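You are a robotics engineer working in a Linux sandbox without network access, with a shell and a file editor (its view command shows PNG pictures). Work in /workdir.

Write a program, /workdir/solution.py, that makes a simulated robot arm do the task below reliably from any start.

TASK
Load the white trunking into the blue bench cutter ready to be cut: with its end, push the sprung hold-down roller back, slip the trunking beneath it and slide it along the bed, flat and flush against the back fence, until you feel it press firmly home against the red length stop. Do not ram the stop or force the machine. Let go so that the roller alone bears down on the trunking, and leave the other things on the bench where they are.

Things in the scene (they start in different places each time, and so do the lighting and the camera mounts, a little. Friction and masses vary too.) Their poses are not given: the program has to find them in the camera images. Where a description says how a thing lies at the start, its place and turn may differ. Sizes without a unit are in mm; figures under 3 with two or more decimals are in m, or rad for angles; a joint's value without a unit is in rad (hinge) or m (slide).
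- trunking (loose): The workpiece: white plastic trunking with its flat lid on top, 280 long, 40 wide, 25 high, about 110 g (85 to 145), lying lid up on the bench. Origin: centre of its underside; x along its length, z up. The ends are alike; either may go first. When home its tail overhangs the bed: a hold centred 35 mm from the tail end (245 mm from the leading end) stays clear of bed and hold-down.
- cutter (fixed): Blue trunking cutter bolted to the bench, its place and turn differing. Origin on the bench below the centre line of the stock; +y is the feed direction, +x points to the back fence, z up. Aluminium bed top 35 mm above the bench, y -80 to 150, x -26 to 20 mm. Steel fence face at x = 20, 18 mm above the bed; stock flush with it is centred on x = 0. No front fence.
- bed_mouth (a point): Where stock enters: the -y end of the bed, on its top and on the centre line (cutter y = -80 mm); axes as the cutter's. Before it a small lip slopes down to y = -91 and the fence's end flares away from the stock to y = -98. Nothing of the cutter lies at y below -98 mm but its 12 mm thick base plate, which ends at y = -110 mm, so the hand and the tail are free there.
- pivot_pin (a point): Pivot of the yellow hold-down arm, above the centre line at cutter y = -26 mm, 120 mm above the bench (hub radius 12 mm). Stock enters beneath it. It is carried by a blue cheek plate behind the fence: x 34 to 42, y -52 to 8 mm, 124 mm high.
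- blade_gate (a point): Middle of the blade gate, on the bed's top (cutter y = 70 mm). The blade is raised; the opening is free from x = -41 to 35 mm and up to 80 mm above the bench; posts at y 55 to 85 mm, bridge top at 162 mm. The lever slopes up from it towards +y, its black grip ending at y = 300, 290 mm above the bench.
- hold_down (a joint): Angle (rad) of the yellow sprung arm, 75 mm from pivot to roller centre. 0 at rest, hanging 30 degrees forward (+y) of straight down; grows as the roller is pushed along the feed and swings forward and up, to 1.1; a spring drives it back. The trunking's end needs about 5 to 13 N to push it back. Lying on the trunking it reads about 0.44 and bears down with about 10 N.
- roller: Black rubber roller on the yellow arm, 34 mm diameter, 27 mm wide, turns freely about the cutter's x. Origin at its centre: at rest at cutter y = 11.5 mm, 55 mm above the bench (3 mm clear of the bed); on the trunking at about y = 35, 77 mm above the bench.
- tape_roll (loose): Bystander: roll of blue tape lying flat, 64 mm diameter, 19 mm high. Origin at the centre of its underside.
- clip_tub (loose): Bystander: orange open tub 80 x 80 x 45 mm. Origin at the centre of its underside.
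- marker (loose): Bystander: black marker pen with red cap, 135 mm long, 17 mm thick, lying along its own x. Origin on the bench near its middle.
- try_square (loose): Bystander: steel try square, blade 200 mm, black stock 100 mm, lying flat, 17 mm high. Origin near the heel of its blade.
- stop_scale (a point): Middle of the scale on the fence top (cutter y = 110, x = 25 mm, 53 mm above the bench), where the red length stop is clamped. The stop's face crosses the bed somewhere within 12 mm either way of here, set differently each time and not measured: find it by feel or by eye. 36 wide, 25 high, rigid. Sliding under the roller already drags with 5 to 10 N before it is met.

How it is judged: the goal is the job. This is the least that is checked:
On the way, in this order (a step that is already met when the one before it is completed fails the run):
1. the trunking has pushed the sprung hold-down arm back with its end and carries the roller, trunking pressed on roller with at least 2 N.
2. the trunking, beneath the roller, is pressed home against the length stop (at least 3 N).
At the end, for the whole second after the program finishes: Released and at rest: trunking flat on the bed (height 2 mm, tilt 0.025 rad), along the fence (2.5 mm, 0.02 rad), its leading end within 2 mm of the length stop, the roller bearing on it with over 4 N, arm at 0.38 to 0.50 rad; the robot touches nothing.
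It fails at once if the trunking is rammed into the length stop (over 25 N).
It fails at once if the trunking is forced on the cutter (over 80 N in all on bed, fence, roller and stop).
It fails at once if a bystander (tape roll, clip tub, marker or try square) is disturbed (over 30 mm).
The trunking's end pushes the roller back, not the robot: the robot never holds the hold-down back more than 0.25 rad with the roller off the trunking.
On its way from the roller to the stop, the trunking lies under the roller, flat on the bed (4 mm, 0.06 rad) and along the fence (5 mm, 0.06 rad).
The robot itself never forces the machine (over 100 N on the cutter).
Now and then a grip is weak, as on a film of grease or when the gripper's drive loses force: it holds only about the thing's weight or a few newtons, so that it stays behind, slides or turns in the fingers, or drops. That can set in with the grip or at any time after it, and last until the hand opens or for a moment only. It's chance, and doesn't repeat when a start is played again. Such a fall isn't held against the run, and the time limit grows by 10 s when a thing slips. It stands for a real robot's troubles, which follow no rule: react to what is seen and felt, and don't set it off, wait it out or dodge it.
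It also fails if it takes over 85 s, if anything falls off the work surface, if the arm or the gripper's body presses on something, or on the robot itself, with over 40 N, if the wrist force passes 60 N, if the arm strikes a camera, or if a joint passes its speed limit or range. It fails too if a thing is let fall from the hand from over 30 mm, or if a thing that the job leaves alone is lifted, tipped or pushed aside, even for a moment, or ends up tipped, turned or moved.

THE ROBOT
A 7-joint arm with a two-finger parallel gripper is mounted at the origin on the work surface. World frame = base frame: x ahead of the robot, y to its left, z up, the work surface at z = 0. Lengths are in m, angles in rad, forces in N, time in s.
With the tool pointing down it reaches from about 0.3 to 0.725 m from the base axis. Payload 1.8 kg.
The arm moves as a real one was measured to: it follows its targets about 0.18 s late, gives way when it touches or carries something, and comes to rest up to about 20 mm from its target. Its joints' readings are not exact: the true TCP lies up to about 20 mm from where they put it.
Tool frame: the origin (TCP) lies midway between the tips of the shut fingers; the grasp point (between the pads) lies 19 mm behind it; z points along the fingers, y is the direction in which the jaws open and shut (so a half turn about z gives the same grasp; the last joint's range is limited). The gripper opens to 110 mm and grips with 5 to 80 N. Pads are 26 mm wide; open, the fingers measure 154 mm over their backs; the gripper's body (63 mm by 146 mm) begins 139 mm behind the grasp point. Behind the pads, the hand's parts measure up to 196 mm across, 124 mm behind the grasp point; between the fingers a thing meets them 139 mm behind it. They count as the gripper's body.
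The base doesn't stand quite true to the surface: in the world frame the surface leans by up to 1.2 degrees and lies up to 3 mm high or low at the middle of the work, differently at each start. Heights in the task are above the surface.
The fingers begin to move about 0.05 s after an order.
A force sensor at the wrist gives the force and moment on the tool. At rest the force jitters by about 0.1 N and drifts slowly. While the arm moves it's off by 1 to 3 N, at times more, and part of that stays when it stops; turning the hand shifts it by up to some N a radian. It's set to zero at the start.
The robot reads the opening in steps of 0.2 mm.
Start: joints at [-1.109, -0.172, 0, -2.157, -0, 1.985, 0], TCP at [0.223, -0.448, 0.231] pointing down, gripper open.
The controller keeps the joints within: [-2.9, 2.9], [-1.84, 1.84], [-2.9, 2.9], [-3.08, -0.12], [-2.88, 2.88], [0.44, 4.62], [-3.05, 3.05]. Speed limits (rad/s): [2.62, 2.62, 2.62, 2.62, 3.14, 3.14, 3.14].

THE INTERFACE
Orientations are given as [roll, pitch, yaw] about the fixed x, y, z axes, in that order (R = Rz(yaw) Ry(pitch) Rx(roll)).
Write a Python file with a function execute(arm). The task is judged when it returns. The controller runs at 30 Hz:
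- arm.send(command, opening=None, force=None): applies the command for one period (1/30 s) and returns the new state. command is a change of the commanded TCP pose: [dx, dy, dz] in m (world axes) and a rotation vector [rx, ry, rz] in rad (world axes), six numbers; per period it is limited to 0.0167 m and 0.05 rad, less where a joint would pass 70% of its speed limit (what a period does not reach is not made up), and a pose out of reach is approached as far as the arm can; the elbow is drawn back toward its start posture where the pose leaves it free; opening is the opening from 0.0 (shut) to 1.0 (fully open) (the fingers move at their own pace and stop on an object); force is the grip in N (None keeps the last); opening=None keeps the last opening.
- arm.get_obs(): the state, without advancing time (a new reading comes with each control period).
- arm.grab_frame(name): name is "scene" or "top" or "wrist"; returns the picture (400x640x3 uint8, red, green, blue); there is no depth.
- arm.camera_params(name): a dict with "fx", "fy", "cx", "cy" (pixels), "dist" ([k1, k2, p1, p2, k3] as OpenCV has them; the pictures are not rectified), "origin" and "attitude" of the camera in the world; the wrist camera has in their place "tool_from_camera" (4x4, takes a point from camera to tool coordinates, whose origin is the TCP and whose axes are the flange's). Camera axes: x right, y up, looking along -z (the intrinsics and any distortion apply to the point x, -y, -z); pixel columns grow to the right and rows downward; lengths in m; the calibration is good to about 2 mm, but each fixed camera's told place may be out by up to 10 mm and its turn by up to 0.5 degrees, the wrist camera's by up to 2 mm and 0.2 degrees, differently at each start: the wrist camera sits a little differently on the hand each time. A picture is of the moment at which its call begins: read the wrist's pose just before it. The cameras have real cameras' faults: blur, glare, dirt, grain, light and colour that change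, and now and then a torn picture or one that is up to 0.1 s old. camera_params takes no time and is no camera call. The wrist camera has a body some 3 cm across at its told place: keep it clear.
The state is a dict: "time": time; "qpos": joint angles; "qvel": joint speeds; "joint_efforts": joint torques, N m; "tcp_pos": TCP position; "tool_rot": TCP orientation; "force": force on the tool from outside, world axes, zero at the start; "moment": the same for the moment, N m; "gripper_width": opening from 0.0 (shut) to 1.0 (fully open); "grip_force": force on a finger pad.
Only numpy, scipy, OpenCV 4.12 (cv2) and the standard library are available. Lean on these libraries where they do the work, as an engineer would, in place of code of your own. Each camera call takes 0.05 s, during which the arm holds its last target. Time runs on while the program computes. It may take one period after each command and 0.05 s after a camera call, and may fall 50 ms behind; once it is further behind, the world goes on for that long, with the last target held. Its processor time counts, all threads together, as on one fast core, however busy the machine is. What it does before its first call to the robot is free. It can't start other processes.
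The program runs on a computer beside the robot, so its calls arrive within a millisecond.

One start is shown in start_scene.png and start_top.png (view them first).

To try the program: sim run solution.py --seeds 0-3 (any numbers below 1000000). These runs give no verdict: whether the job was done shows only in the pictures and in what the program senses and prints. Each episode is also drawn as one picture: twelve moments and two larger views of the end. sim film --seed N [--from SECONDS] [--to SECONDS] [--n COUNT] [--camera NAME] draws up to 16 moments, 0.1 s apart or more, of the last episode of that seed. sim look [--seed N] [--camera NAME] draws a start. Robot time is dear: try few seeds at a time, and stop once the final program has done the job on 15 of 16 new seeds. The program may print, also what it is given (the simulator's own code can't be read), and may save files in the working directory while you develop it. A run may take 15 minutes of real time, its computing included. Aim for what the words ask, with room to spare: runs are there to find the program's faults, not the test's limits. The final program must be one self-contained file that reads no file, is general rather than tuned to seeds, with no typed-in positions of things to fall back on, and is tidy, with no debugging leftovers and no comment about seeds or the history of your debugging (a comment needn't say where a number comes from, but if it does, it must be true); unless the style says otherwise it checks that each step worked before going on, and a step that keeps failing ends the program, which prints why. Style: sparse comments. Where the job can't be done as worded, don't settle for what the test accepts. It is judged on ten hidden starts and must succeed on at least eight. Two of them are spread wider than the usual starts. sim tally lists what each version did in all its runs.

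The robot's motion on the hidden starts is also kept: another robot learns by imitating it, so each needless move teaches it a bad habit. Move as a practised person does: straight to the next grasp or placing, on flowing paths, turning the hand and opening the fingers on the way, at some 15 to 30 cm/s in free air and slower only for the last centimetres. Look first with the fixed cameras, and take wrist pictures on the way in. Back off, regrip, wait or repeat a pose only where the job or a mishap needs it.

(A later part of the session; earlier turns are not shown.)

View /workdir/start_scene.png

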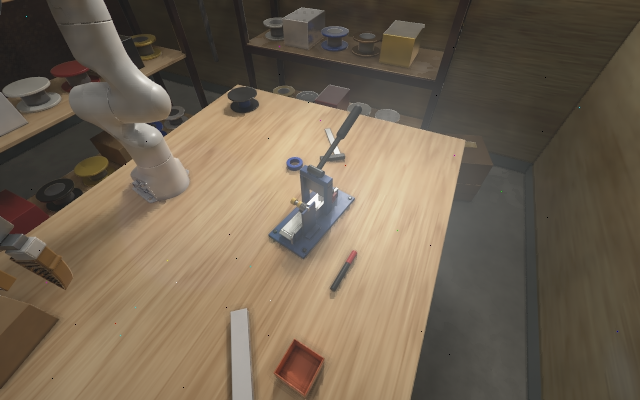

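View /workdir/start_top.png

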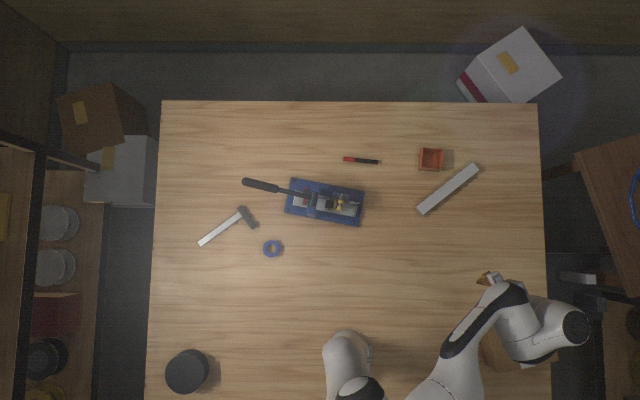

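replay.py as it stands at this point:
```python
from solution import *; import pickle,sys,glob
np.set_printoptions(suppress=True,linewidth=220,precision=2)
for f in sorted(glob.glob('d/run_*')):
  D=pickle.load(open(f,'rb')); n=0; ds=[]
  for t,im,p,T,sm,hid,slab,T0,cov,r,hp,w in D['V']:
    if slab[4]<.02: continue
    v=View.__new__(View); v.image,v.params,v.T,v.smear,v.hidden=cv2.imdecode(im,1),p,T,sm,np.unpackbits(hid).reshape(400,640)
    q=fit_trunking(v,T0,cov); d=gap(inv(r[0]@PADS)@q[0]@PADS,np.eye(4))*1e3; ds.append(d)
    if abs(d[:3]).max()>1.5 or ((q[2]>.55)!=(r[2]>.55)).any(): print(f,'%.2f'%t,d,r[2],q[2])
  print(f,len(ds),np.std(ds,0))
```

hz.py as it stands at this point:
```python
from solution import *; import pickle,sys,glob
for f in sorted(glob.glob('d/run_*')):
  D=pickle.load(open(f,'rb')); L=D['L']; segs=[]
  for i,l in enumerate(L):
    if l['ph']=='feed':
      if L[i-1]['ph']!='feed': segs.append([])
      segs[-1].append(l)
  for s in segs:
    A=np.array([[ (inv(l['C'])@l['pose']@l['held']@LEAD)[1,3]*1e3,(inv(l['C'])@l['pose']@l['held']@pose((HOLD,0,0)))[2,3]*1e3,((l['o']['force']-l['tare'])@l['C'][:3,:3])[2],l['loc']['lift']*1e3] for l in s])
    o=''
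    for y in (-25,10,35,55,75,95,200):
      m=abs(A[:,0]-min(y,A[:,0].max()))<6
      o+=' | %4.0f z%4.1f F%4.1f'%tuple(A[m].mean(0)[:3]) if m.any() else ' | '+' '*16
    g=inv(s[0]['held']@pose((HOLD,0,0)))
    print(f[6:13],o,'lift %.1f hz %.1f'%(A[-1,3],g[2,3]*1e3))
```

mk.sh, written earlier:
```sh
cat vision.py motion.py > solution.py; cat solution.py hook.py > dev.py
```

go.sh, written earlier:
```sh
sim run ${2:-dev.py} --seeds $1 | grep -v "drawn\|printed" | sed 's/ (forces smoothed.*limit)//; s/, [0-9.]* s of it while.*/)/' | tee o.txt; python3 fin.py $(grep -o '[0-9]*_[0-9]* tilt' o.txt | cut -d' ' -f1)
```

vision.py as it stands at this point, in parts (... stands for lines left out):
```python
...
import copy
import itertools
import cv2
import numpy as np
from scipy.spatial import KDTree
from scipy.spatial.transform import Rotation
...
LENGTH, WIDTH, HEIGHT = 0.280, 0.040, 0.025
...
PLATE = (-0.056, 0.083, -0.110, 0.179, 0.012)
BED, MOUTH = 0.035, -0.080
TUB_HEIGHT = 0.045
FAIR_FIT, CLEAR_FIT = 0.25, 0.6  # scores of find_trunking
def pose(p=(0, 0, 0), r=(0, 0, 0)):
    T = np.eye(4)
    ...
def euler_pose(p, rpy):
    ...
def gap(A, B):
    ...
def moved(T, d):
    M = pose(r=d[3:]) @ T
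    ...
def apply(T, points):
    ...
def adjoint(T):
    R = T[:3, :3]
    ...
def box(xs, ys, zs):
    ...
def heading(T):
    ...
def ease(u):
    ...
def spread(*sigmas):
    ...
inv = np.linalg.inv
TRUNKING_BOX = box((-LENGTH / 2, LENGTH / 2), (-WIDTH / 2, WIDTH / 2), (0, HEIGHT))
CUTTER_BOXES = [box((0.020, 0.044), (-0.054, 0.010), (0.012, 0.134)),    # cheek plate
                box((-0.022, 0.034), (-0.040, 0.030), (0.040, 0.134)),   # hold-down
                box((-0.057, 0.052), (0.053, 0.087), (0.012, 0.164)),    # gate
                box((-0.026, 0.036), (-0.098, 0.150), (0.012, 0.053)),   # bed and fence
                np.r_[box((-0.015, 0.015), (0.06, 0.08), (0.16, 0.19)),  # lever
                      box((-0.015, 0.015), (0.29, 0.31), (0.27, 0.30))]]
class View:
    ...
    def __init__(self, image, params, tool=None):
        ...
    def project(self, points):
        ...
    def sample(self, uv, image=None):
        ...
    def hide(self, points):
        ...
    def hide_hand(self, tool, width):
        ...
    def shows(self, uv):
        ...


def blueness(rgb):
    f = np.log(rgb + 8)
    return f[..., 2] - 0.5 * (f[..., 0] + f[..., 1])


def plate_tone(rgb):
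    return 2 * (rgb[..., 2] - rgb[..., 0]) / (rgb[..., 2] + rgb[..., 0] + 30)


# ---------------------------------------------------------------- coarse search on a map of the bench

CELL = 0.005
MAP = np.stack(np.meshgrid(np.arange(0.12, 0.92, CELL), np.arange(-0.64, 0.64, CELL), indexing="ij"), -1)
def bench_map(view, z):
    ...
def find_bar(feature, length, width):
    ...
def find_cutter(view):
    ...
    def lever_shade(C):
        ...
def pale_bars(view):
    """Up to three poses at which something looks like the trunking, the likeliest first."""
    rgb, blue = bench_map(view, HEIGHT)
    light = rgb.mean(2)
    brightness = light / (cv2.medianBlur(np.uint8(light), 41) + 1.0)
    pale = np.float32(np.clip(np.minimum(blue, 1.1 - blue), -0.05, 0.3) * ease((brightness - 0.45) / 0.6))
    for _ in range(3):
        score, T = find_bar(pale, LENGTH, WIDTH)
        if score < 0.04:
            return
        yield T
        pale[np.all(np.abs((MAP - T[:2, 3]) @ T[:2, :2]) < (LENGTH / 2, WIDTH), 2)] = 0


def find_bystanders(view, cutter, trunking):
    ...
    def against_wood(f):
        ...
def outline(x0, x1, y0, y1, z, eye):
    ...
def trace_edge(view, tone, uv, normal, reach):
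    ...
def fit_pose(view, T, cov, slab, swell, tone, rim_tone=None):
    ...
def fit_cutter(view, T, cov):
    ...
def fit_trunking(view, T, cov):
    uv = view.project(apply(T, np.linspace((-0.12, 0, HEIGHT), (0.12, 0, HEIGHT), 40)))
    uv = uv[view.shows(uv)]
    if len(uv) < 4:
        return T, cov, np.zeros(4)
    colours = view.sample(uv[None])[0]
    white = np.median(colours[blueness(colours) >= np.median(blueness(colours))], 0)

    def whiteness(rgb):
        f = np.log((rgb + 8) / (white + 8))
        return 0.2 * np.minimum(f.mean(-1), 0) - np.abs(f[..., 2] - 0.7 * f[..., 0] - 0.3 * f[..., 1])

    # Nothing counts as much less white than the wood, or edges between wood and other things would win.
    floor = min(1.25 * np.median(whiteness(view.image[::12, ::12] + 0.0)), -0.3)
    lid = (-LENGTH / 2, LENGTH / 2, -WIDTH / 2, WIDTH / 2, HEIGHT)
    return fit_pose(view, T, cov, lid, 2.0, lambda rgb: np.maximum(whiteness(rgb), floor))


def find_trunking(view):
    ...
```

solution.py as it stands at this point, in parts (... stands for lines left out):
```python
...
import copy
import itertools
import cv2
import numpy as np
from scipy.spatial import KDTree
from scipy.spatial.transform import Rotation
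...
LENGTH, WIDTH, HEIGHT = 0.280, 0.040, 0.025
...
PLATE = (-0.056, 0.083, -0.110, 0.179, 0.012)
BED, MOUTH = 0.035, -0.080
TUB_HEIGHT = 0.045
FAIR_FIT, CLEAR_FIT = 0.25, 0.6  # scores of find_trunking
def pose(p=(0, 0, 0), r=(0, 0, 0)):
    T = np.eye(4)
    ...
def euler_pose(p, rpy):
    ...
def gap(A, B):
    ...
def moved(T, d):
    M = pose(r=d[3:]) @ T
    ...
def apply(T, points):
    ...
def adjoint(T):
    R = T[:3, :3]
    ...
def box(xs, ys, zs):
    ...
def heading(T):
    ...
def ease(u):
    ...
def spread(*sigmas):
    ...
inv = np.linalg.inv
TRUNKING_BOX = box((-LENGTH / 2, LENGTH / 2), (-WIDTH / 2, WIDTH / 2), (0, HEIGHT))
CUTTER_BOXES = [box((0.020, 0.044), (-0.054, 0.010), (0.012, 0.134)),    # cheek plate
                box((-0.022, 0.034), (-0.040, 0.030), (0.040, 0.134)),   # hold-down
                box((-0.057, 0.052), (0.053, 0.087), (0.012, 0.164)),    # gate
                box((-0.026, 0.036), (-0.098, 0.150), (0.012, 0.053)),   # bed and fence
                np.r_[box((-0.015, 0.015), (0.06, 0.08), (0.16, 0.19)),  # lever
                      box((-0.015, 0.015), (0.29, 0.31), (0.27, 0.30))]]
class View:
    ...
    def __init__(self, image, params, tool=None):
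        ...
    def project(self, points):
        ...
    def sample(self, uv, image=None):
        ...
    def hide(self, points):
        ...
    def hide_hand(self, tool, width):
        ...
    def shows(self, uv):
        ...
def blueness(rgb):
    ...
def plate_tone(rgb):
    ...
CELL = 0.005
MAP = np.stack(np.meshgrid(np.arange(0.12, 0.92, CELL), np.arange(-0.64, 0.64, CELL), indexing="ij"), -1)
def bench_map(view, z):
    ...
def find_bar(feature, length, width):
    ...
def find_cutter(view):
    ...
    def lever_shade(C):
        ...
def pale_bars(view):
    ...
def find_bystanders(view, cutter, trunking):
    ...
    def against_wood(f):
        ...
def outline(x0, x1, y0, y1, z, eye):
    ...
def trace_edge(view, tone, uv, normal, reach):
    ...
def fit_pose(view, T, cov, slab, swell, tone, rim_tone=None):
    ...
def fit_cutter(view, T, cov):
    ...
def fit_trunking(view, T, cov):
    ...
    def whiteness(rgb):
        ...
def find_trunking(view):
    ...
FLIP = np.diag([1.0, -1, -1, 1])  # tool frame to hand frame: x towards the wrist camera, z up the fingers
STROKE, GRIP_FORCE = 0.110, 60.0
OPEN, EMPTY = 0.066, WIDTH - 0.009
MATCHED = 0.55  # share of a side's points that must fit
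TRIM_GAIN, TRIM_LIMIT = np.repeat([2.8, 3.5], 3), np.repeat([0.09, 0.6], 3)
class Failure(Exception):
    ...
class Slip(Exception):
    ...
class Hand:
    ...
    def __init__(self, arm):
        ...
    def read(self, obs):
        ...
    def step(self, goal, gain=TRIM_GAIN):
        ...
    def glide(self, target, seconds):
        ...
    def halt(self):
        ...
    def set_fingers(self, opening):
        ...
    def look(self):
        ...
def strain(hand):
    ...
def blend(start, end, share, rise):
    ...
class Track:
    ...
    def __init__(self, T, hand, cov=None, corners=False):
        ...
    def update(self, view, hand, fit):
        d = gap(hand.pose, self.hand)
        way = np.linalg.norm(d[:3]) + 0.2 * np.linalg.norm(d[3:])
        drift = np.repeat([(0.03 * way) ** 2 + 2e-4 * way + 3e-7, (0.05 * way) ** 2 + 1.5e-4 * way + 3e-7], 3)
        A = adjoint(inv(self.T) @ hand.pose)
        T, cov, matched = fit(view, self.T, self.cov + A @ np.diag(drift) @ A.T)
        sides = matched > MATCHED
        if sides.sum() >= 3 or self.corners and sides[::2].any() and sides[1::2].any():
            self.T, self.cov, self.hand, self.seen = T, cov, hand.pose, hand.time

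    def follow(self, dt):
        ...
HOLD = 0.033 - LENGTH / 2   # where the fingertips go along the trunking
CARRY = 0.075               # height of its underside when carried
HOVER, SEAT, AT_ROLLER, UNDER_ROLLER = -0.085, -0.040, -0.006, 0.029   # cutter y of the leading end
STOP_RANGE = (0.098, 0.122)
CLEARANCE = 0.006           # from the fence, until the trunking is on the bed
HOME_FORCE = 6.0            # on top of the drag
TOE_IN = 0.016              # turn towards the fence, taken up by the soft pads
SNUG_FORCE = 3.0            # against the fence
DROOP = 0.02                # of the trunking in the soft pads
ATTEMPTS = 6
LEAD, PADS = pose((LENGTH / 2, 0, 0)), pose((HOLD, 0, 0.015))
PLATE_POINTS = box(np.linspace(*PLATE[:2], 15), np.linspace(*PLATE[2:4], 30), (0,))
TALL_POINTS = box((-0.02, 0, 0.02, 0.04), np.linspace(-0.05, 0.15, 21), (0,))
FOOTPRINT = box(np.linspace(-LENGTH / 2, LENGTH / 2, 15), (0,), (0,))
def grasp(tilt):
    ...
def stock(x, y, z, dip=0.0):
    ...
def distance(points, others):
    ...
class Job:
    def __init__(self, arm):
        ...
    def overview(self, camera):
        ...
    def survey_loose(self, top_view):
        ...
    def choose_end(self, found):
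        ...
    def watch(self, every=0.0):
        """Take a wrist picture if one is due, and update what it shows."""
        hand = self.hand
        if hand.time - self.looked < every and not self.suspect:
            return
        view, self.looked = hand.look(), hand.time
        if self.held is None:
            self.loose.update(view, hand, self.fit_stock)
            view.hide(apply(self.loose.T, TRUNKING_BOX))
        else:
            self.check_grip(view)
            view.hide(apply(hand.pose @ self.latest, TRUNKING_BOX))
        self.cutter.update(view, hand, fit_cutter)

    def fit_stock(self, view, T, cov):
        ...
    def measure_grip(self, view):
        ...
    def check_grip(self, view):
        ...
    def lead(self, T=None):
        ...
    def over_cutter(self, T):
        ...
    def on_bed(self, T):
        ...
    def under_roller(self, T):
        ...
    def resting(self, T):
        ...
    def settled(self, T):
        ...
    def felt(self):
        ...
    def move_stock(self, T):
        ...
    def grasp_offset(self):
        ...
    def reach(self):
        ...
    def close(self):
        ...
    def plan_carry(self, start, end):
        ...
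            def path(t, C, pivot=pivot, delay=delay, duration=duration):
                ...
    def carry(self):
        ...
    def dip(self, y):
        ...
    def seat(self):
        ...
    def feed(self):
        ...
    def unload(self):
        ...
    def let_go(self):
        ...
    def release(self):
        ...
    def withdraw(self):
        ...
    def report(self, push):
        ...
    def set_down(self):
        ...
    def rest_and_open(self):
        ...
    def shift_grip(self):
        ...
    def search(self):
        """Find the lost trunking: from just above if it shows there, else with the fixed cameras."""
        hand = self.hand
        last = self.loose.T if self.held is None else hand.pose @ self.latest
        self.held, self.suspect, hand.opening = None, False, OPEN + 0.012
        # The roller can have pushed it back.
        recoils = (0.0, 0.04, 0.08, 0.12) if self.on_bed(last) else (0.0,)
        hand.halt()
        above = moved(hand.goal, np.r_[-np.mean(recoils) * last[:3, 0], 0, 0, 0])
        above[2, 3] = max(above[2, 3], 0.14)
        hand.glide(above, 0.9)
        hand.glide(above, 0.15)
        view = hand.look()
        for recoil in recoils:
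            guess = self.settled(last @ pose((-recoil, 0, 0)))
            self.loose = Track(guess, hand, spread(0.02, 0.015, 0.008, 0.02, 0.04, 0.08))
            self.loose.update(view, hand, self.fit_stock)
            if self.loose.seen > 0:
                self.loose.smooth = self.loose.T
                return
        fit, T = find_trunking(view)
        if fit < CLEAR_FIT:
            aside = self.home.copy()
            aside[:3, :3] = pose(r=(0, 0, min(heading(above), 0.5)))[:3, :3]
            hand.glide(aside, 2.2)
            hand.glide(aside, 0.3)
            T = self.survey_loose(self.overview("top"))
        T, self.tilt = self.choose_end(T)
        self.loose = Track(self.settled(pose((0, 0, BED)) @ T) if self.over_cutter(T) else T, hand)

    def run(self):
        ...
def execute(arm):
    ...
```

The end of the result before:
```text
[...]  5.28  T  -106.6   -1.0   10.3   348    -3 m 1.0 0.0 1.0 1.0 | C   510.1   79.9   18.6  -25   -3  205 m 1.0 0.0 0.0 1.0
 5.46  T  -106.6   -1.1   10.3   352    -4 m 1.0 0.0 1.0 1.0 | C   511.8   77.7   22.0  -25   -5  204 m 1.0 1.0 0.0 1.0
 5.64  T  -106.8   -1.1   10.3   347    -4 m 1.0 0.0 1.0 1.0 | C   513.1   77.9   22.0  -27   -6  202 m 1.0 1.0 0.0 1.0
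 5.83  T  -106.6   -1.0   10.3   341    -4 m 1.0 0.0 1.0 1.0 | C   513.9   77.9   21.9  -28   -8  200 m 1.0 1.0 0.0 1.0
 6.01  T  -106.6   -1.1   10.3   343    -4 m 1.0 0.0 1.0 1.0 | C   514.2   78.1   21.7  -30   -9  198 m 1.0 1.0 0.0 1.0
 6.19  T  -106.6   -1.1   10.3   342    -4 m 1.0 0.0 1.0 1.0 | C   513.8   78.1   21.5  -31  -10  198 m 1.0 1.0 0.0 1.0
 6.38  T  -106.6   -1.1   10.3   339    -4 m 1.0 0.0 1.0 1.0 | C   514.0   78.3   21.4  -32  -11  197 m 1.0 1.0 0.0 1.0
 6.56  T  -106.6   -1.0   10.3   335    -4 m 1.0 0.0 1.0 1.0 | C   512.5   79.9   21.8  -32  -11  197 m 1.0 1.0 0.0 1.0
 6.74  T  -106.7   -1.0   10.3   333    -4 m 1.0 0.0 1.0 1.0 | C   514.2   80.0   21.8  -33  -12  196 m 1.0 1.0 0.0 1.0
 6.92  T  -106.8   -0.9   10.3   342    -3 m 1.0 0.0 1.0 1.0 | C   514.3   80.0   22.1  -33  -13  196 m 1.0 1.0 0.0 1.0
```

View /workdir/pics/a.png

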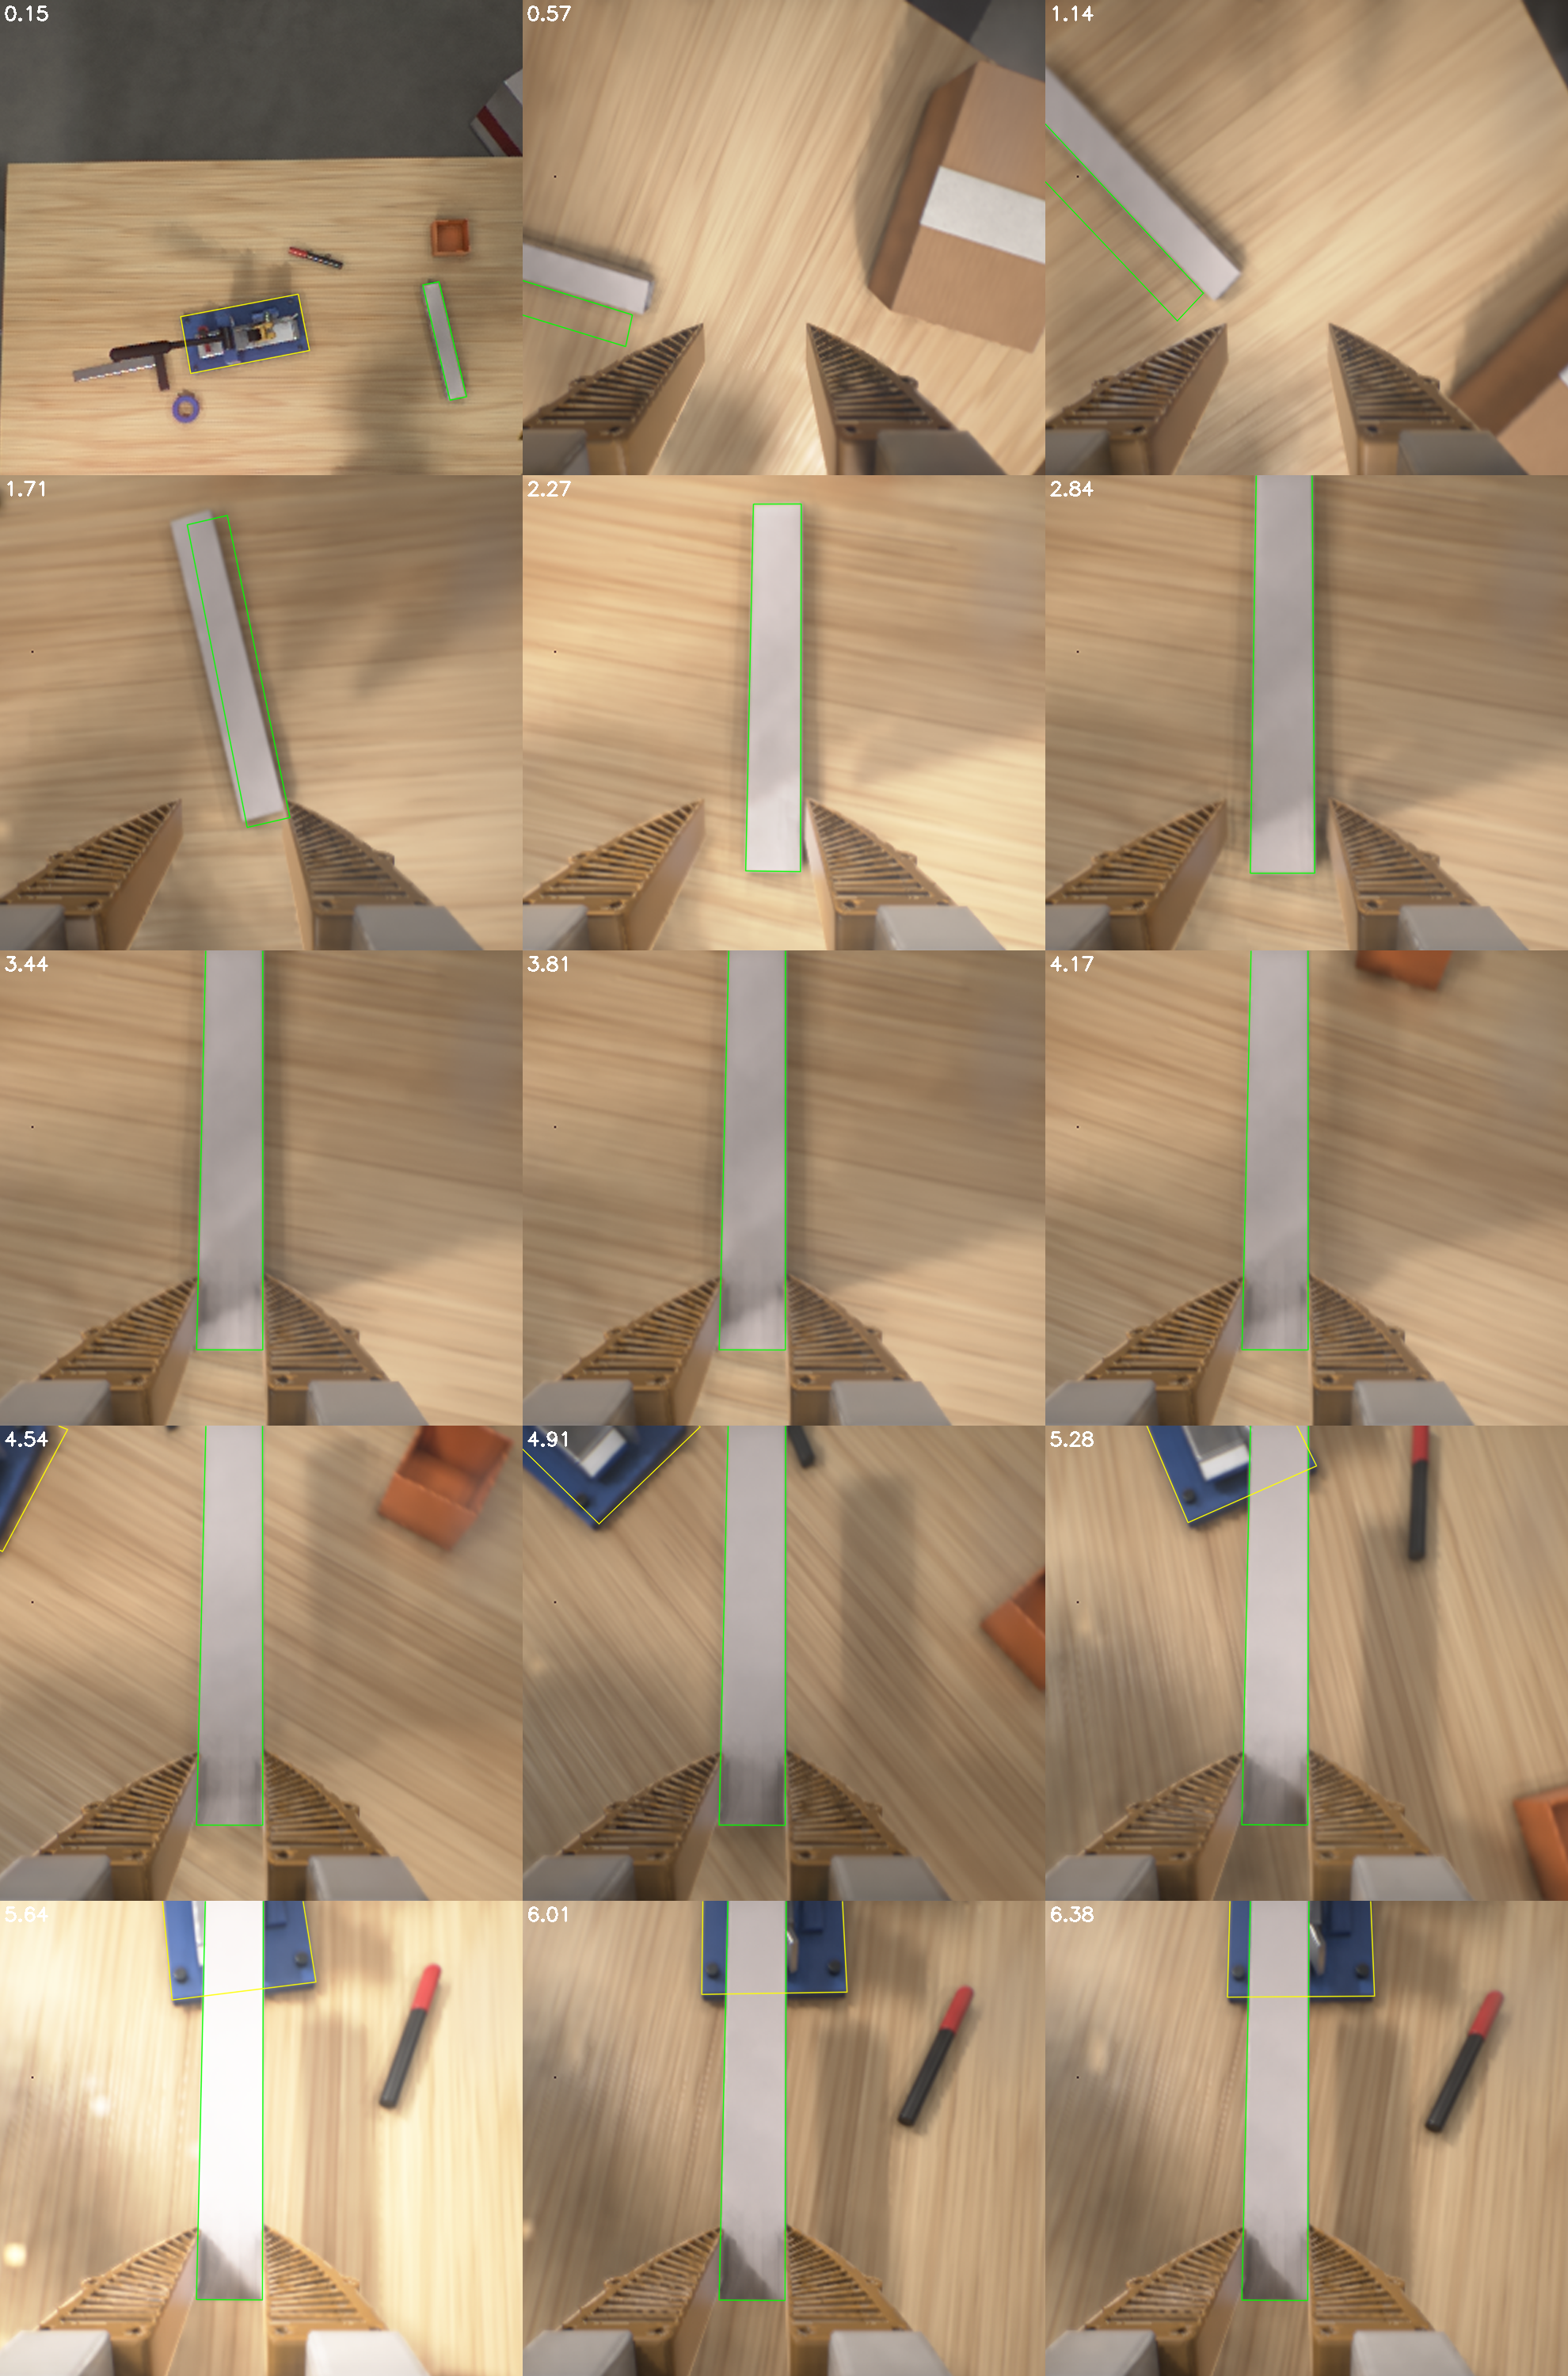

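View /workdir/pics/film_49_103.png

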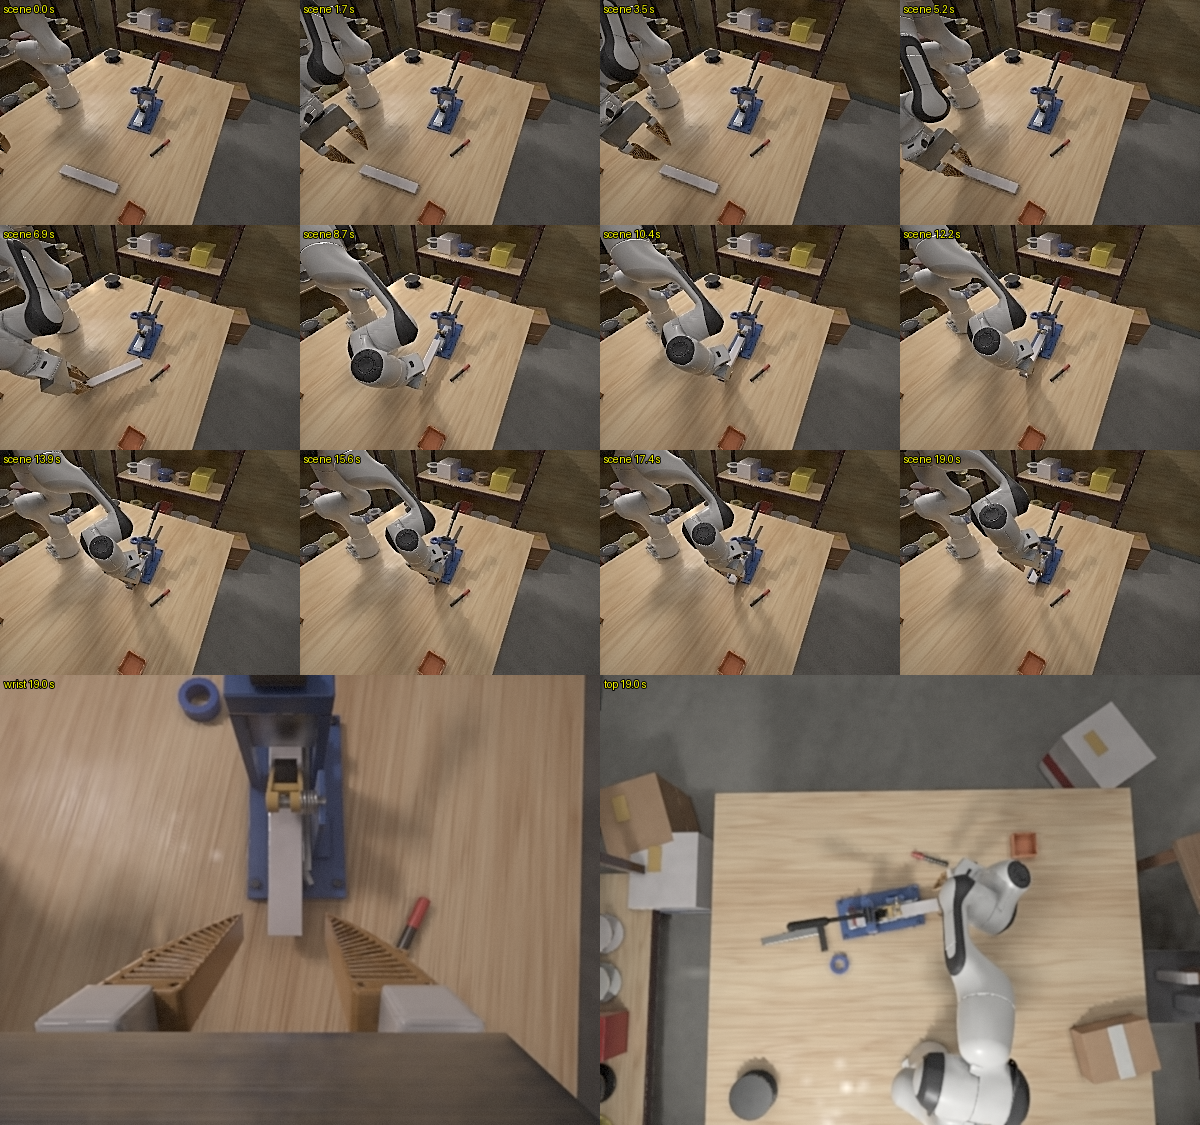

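```bash
cd /workdir && cat > cap.py <<'E'
from solution import *; import pickle,sys,glob
np.set_printoptions(suppress=True,linewidth=220,precision=0)
for f in sorted(glob.glob('d/run_*')):
  D=pickle.load(open(f,'rb')); L=D['L']; tc=[l['t'] for l in L if l['ph']=='close'][0]; ts=[l['t'] for l in L if l['ph']=='seat'][0]
  for name,fit,t0,t1,sel in (('T',fit_trunking,0,tc-.9,lambda s:s[4]>.02),('Clate',fit_cutter,ts-.7,ts+.7,lambda s:s[4]<.02)):
    V=[]
    for t,im,p,T,sm,hid,slab,T0,cov,r,hp,w in D['V']:
      if 'origin' in p or not sel(slab) or not t0<t<t1: continue
      v=View.__new__(View); v.image,v.params,v.T,v.smear,v.hidden=cv2.imdecode(im,1),p,T,sm,np.zeros((400,640),np.uint8); v.hide_hand(hp@FLIP,w)
      if name!='T':
          l=min(L,key=lambda l:abs(l['t']-t)); v.hide(apply(hp@l['latest'],TRUNKING_BOX))
      V.append((v,type('H',(),dict(pose=hp,time=t)),r[0]))
    truth=V[-1][2]
    for R in (.02,.03,.04,.05):
      e=[]
      for a in np.arange(8)*np.pi/4:
        k=Track(moved(truth,np.r_[R*np.cos(a),R*np.sin(a),.01*(-1)**int(a*4/np.pi+.5),0,0,0]),type('H',(),dict(pose=L[0]['pose'])),corners=name!='T')
        for v,h,_ in V:
          v=copy.copy(v); v.hidden=v.hidden.copy(); k.update(v,h,fit)
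        e.append(np.linalg.norm(gap(k.T,truth)[:3])*1e3*(1 if k.seen>0 else -1))
      print(f[6:13],name,R,np.array(e))
E
python3 cap.py
python3 - <<'E'
s=open('vision.py').read()
a=s.index("    uv = view.project(apply(T, np.linspace((-0.12, 0, HEIGHT)"); b=s.index("    def whiteness")
s=s[:a]+'''    # The lid's colour is taken along the palest line that may lie on it.
    wood, lines = view.image[::12, ::12] + 0.0, []
    for y in np.sqrt(cov[1, 1]) * np.array((0, -1, 1, -2, 2)):
        uv = view.project(apply(T, np.linspace((-0.12, y, HEIGHT), (0.12, y, HEIGHT), 40)))
        if view.shows(uv).sum() >= 4:
            lines.append(view.sample(uv[view.shows(uv)][None])[0])
    if not lines:
        return T, cov, np.zeros(4)
    wood_blue = np.median(blueness(wood))
    colours = max(lines, key=lambda rgb: paleness(blueness(rgb) - wood_blue).mean())
    white = np.median(colours[blueness(colours) >= np.median(blueness(colours))], 0)

'''+s[b:]
s=s.replace("whiteness(view.image[::12, ::12] + 0.0)","whiteness(wood)")
s=s.replace("np.clip(np.minimum(blue, 1.1 - blue), -0.05, 0.3) * ease","paleness(blue) * ease")
s=s.replace('''def plate_tone''','''def paleness(blue):
    """High for what is bluer than the wood, but not as blue as the cutter."""
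    return np.clip(np.minimum(blue, 1.1 - blue), -0.05, 0.3)


def plate_tone''')
s=s.replace(", 3, 36))",", 3, 50))")
open('vision.py','w').write(s)
E
sh mk.sh; echo; python3 cap.py; python3 replay.py
```

```text
506_637 T 0.02 [2. 2. 2. 2. 2. 2. 2. 2.]
506_637 T 0.03 [  2.   2.   0.   1.   2.   2. -32. -32.]
506_637 T 0.04 [  2.   2. -41.   1.   2.   3. -41. -41.]
506_637 T 0.05 [  2.   1. -51. -51.   2. -51. -51. -51.]
506_637 Clate 0.02 [1. 0. 1. 0. 1. 1. 1. 1.]
506_637 Clate 0.03 [1. 0. 1. 0. 1. 1. 1. 1.]
506_637 Clate 0.04 [ 1.  0.  1.  1. 89.  1.  1.  0.]
506_637 Clate 0.05 [ 1.  0. 31.  1.  1.  0.  1.  0.]

506_637 T 0.02 [2. 2. 2. 2. 2. 2. 2. 2.]
506_637 T 0.03 [2. 2. 2. 1. 2. 2. 2. 2.]
506_637 T 0.04 [2. 2. 3. 2. 2. 2. 2. 2.]
506_637 T 0.05 [2. 2. 3. 2. 2. 2. 2. 2.]
506_637 Clate 0.02 [1. 0. 1. 0. 1. 1. 1. 1.]
506_637 Clate 0.03 [1. 0. 1. 0. 1. 1. 1. 1.]
506_637 Clate 0.04 [ 1.  0.  1.  1. 89.  1.  1.  0.]
506_637 Clate 0.05 [1. 0. 1. 1. 1. 0. 1. 0.]
d/run_506_637.pkl 0.29 [ -3.9  -39.42  -9.6   -4.98   4.11   2.08] [1.   0.75 0.   0.  ] [1. 1. 1. 0.]
d/run_506_637.pkl 0.57 [ -9.73 -39.44  -5.93  -4.94  -3.23   9.91] [1.   0.75 0.   0.  ] [1.   1.   1.   0.25]
d/run_506_637.pkl 0.86 [ -9.57 -39.36  -6.25 -12.06  -4.44  17.1 ] [1.   0.75 0.   0.  ] [1.   1.   1.   0.25]
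d/run_506_637.pkl 1.14 [-11.56 -39.07  -7.25  -9.85 -17.36  12.35] [1.  0.5 0.  0. ] [1. 1. 1. 1.]
d/run_506_637.pkl 1.43 [-13.8  -40.4   -3.97 -28.54  -7.36  11.16] [1.   0.75 0.   0.  ] [1. 1. 1. 1.]
d/run_506_637.pkl 73 [2.6  9.99 1.74 3.8  2.32 2.95]
```

```bash
cd /workdir && python3 - <<'E'
s=open('motion.py').read()
def rep(a,b):
    global s
    assert s.count(a)==1,a
    s=s.replace(a,b)
rep('''        sides = matched > MATCHED
        if''','''        sides = (matched > MATCHED) & (np.linalg.norm(gap(T, self.T)[:3]) < 0.06)
        if''')
rep('''            self.loose.update(view, hand, self.fit_stock)
            view.hide(''','''            surveyed = self.loose.T
            self.loose.update(view, hand, self.fit_stock)
            if self.gripped is None and self.cutter.seen < 0:
                # The fixed camera's error is much the same for both.
                self.cutter.T = moved(self.cutter.T, gap(self.loose.T, surveyed) * (1, 1, 1, 0, 0, 0))
            view.hide(''')
open('motion.py','w').write(s)
E
sh mk.sh; python3 cap.py; python3 t10.py | grep -v "fit 1.00" | cut -c1-130; rm d/run_*; sh go.sh 11,50,63;python3 hz.py; python3 cap.py
```

View /workdir/pics/a.png

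```text
506_637 T 0.02 [2. 2. 2. 2. 2. 2. 2. 2.]
506_637 T 0.03 [2. 2. 2. 1. 2. 2. 2. 2.]
506_637 T 0.04 [2. 2. 3. 2. 2. 2. 2. 2.]
506_637 T 0.05 [2. 2. 3. 2. 2. 2. 2. 2.]
506_637 Clate 0.02 [1. 0. 1. 0. 1. 1. 1. 1.]
506_637 Clate 0.03 [1. 0. 1. 0. 1. 1. 1. 1.]
506_637 Clate 0.04 [1. 0. 1. 1. 1. 1. 1. 0.]
506_637 Clate 0.05 [  1.   0.   1.   1.   1.   0.   1. -51.]
59 [0.66 0.07] -0.08 [1.   1.   1.   0.83] fit 0.92 [ 0.59 -0.41] 3.01 0.19 [array([ 0.58, -0.41]), array([ 0.18, -0.49]), array([
0 [ 1.    0.49 -0.34  2.85] [ 0.5   0.49 -0.34  2.85] [ 0.45  0.5  -0.35  2.87]
1 [ 1.    0.59 -0.22  2.43] [ 1.    0.6  -0.23  2.43] None
2 [ 1.    0.44 -0.19  2.59] [ 1.    0.43 -0.19  2.59] [ 0.47  0.43 -0.21  2.62]
3 [ 1.    0.45 -0.37  2.61] [ 0.5   0.46 -0.36  2.61] [ 0.5   0.46 -0.37  2.65]
4 [ 1.    0.51 -0.13  2.62] [ 0.5   0.5  -0.12  2.63] [ 0.33  0.51 -0.15  2.66]
5 [ 1.    0.53 -0.38  1.05] [ 1.    0.53 -0.39  1.07] [ 0.84  0.53 -0.4   1.08]
6 [ 1.    0.46 -0.27  0.96] [ 1.    0.46 -0.27  0.96] [ 1.    0.46 -0.28  0.97]
7 [ 1.    0.52 -0.36  1.83] [ 0.5   0.52 -0.36  1.83] [ 1.    0.52 -0.38  1.86]
seed 11: ran (16.51 s)
  peaks: {'wrist_N': 17.61, 'joint_speed': 0.51}
    The trunking was pressed home with 16 N.
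    It lies with its end at 101 mm, -0.8 mm off the fence and turned by -0.009 rad.
    580_604 tilt 0.20 reach@0.2 close@2.8 carry@3.0 seat@6.2 feed@7.5 unload@12.8 let_go@13.2 withdraw@13.6
seed 50: ran (18.91 s)
  peaks: {'wrist_N': 18.83, 'joint_speed': 0.6}
    The trunking was pressed home with 18 N.
    It lies with its end at 101 mm, -1.6 mm off the fence and turned by -0.008 rad.
    591_687 tilt 0.36 reach@0.3 close@3.2 carry@3.4 seat@7.9 feed@9.2 unload@14.9 let_go@15.4 withdraw@15.7
seed 63: ran (18.12 s)
  peaks: {'wrist_N': 16.3, 'joint_speed': 0.51}
    The trunking was pressed home with 15 N.
    It lies with its end at 110 mm, -0.5 mm off the fence and turned by -0.007 rad.
    395_612 tilt 0.16 reach@0.3 close@5.4 carry@5.6 seat@7.3 feed@8.7 unload@14.4 let_go@14.8 withdraw@15.2
3 run
580_604 lead [  1.3 101.2] mid x 0.5 yaw -6 | pressed y 101.3 push end 16.9 drag 10.0 padx [-0.5  0.8] padz [36.  39.9] Fx -2.8 Fz -0.3..6.0 v90 24 T 14.3
591_687 lead [  1.2 103.9] mid x 0.7 yaw -3 | pressed y 102.7 push end 18.2 drag 11.1 padx [0.4 1.3] padz [37.  38.4] Fx -3.2 Fz 0.2..6.3 v90 31 T 16.5
395_612 lead [  1.7 109.4] mid x 0.5 yaw -8 | pressed y 110.7 push end 15.6 drag 8.9 padx [-0.4  1.7] padz [37.3 41.7] Fx -3.7 Fz -1.1..8.0 v90 36 T 15.9
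395_612  |  -24 z34.1 F 1.1 |    9 z36.6 F 2.2 |   35 z40.0 F 5.4 |   56 z41.6 F 6.5 |   75 z41.1 F 7.7 |   97 z40.3 F 5.6 |  110 z40.1 F 1.3 lift 8.0 hz 4.4
580_604  |  -24 z34.5 F 0.8 |    9 z35.9 F 1.1 |   33 z39.3 F 2.7 |   57 z39.4 F 4.6 |   75 z38.8 F 5.6 |   96 z38.3 F 4.3 |  100 z38.2 F 3.5 lift 5.4 hz 8.6
591_687  |  -24 z39.5 F 0.3 |   10 z35.6 F 1.3 |   36 z37.6 F 1.8 |   56 z37.6 F 2.0 |   74 z37.8 F 2.7 |   94 z37.7 F 4.0 |  102 z37.5 F 4.8 lift 3.2 hz 10.3
395_612 T 0.02 [0. 0. 0. 0. 0. 0. 0. 0.]
395_612 T 0.03 [0. 0. 0. 0. 0. 0. 0. 0.]
395_612 T 0.04 [0. 0. 0. 0. 0. 0. 0. 0.]
395_612 T 0.05 [0. 0. 0. 0. 1. 0. 0. 0.]
395_612 Clate 0.02 [1. 1. 1. 0. 1. 1. 1. 1.]
395_612 Clate 0.03 [  1.  24. -32.   0.   1.   1.   1.   2.]
395_612 Clate 0.04 [  1.  29. -41.  20.   1.   1.   2.   1.]
395_612 Clate 0.05 [-51.  30. -51. -51. -51. -51.   2. -51.]
580_604 T 0.02 [4. 1. 1. 1. 1. 1. 1. 1.]
580_604 T 0.03 [1. 2. 5. 1. 1. 0. 1. 1.]
580_604 T 0.04 [6. 8. 5. 0. 1. 0. 1. 1.]
580_604 T 0.05 [6. 9. 3. 1. 1. 0. 0. 6.]
580_604 Clate 0.02 [1. 0. 1. 1. 1. 0. 1. 0.]
580_604 Clate 0.03 [1. 0. 1. 1. 1. 0. 1. 0.]
580_604 Clate 0.04 [  1.   0. -41.   1.  21.   0.   0.   0.]
580_604 Clate 0.05 [-51.   1. -51.   1. -51.   0.   0. -51.]
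591_687 T 0.02 [1. 2. 0. 0. 0. 0. 0. 0.]
591_687 T 0.03 [1. 0. 0. 0. 0. 0. 0. 2.]
591_687 T 0.04 [12.  2.  3.  0.  2.  0.  0.  0.]
591_687 T 0.05 [ 5. 14.  1.  1.  0.  0.  0.  4.]
591_687 Clate 0.02 [1. 0. 1. 0. 1. 0. 1. 0.]
591_687 Clate 0.03 [1. 1. 1. 0. 1. 0. 1. 1.]
591_687 Clate 0.04 [  1.   1.  29.   0.   1. -41.   1.  42.]
591_687 Clate 0.05 [-51.   1.   1.  31. -51. -51.   1.  55.]
```

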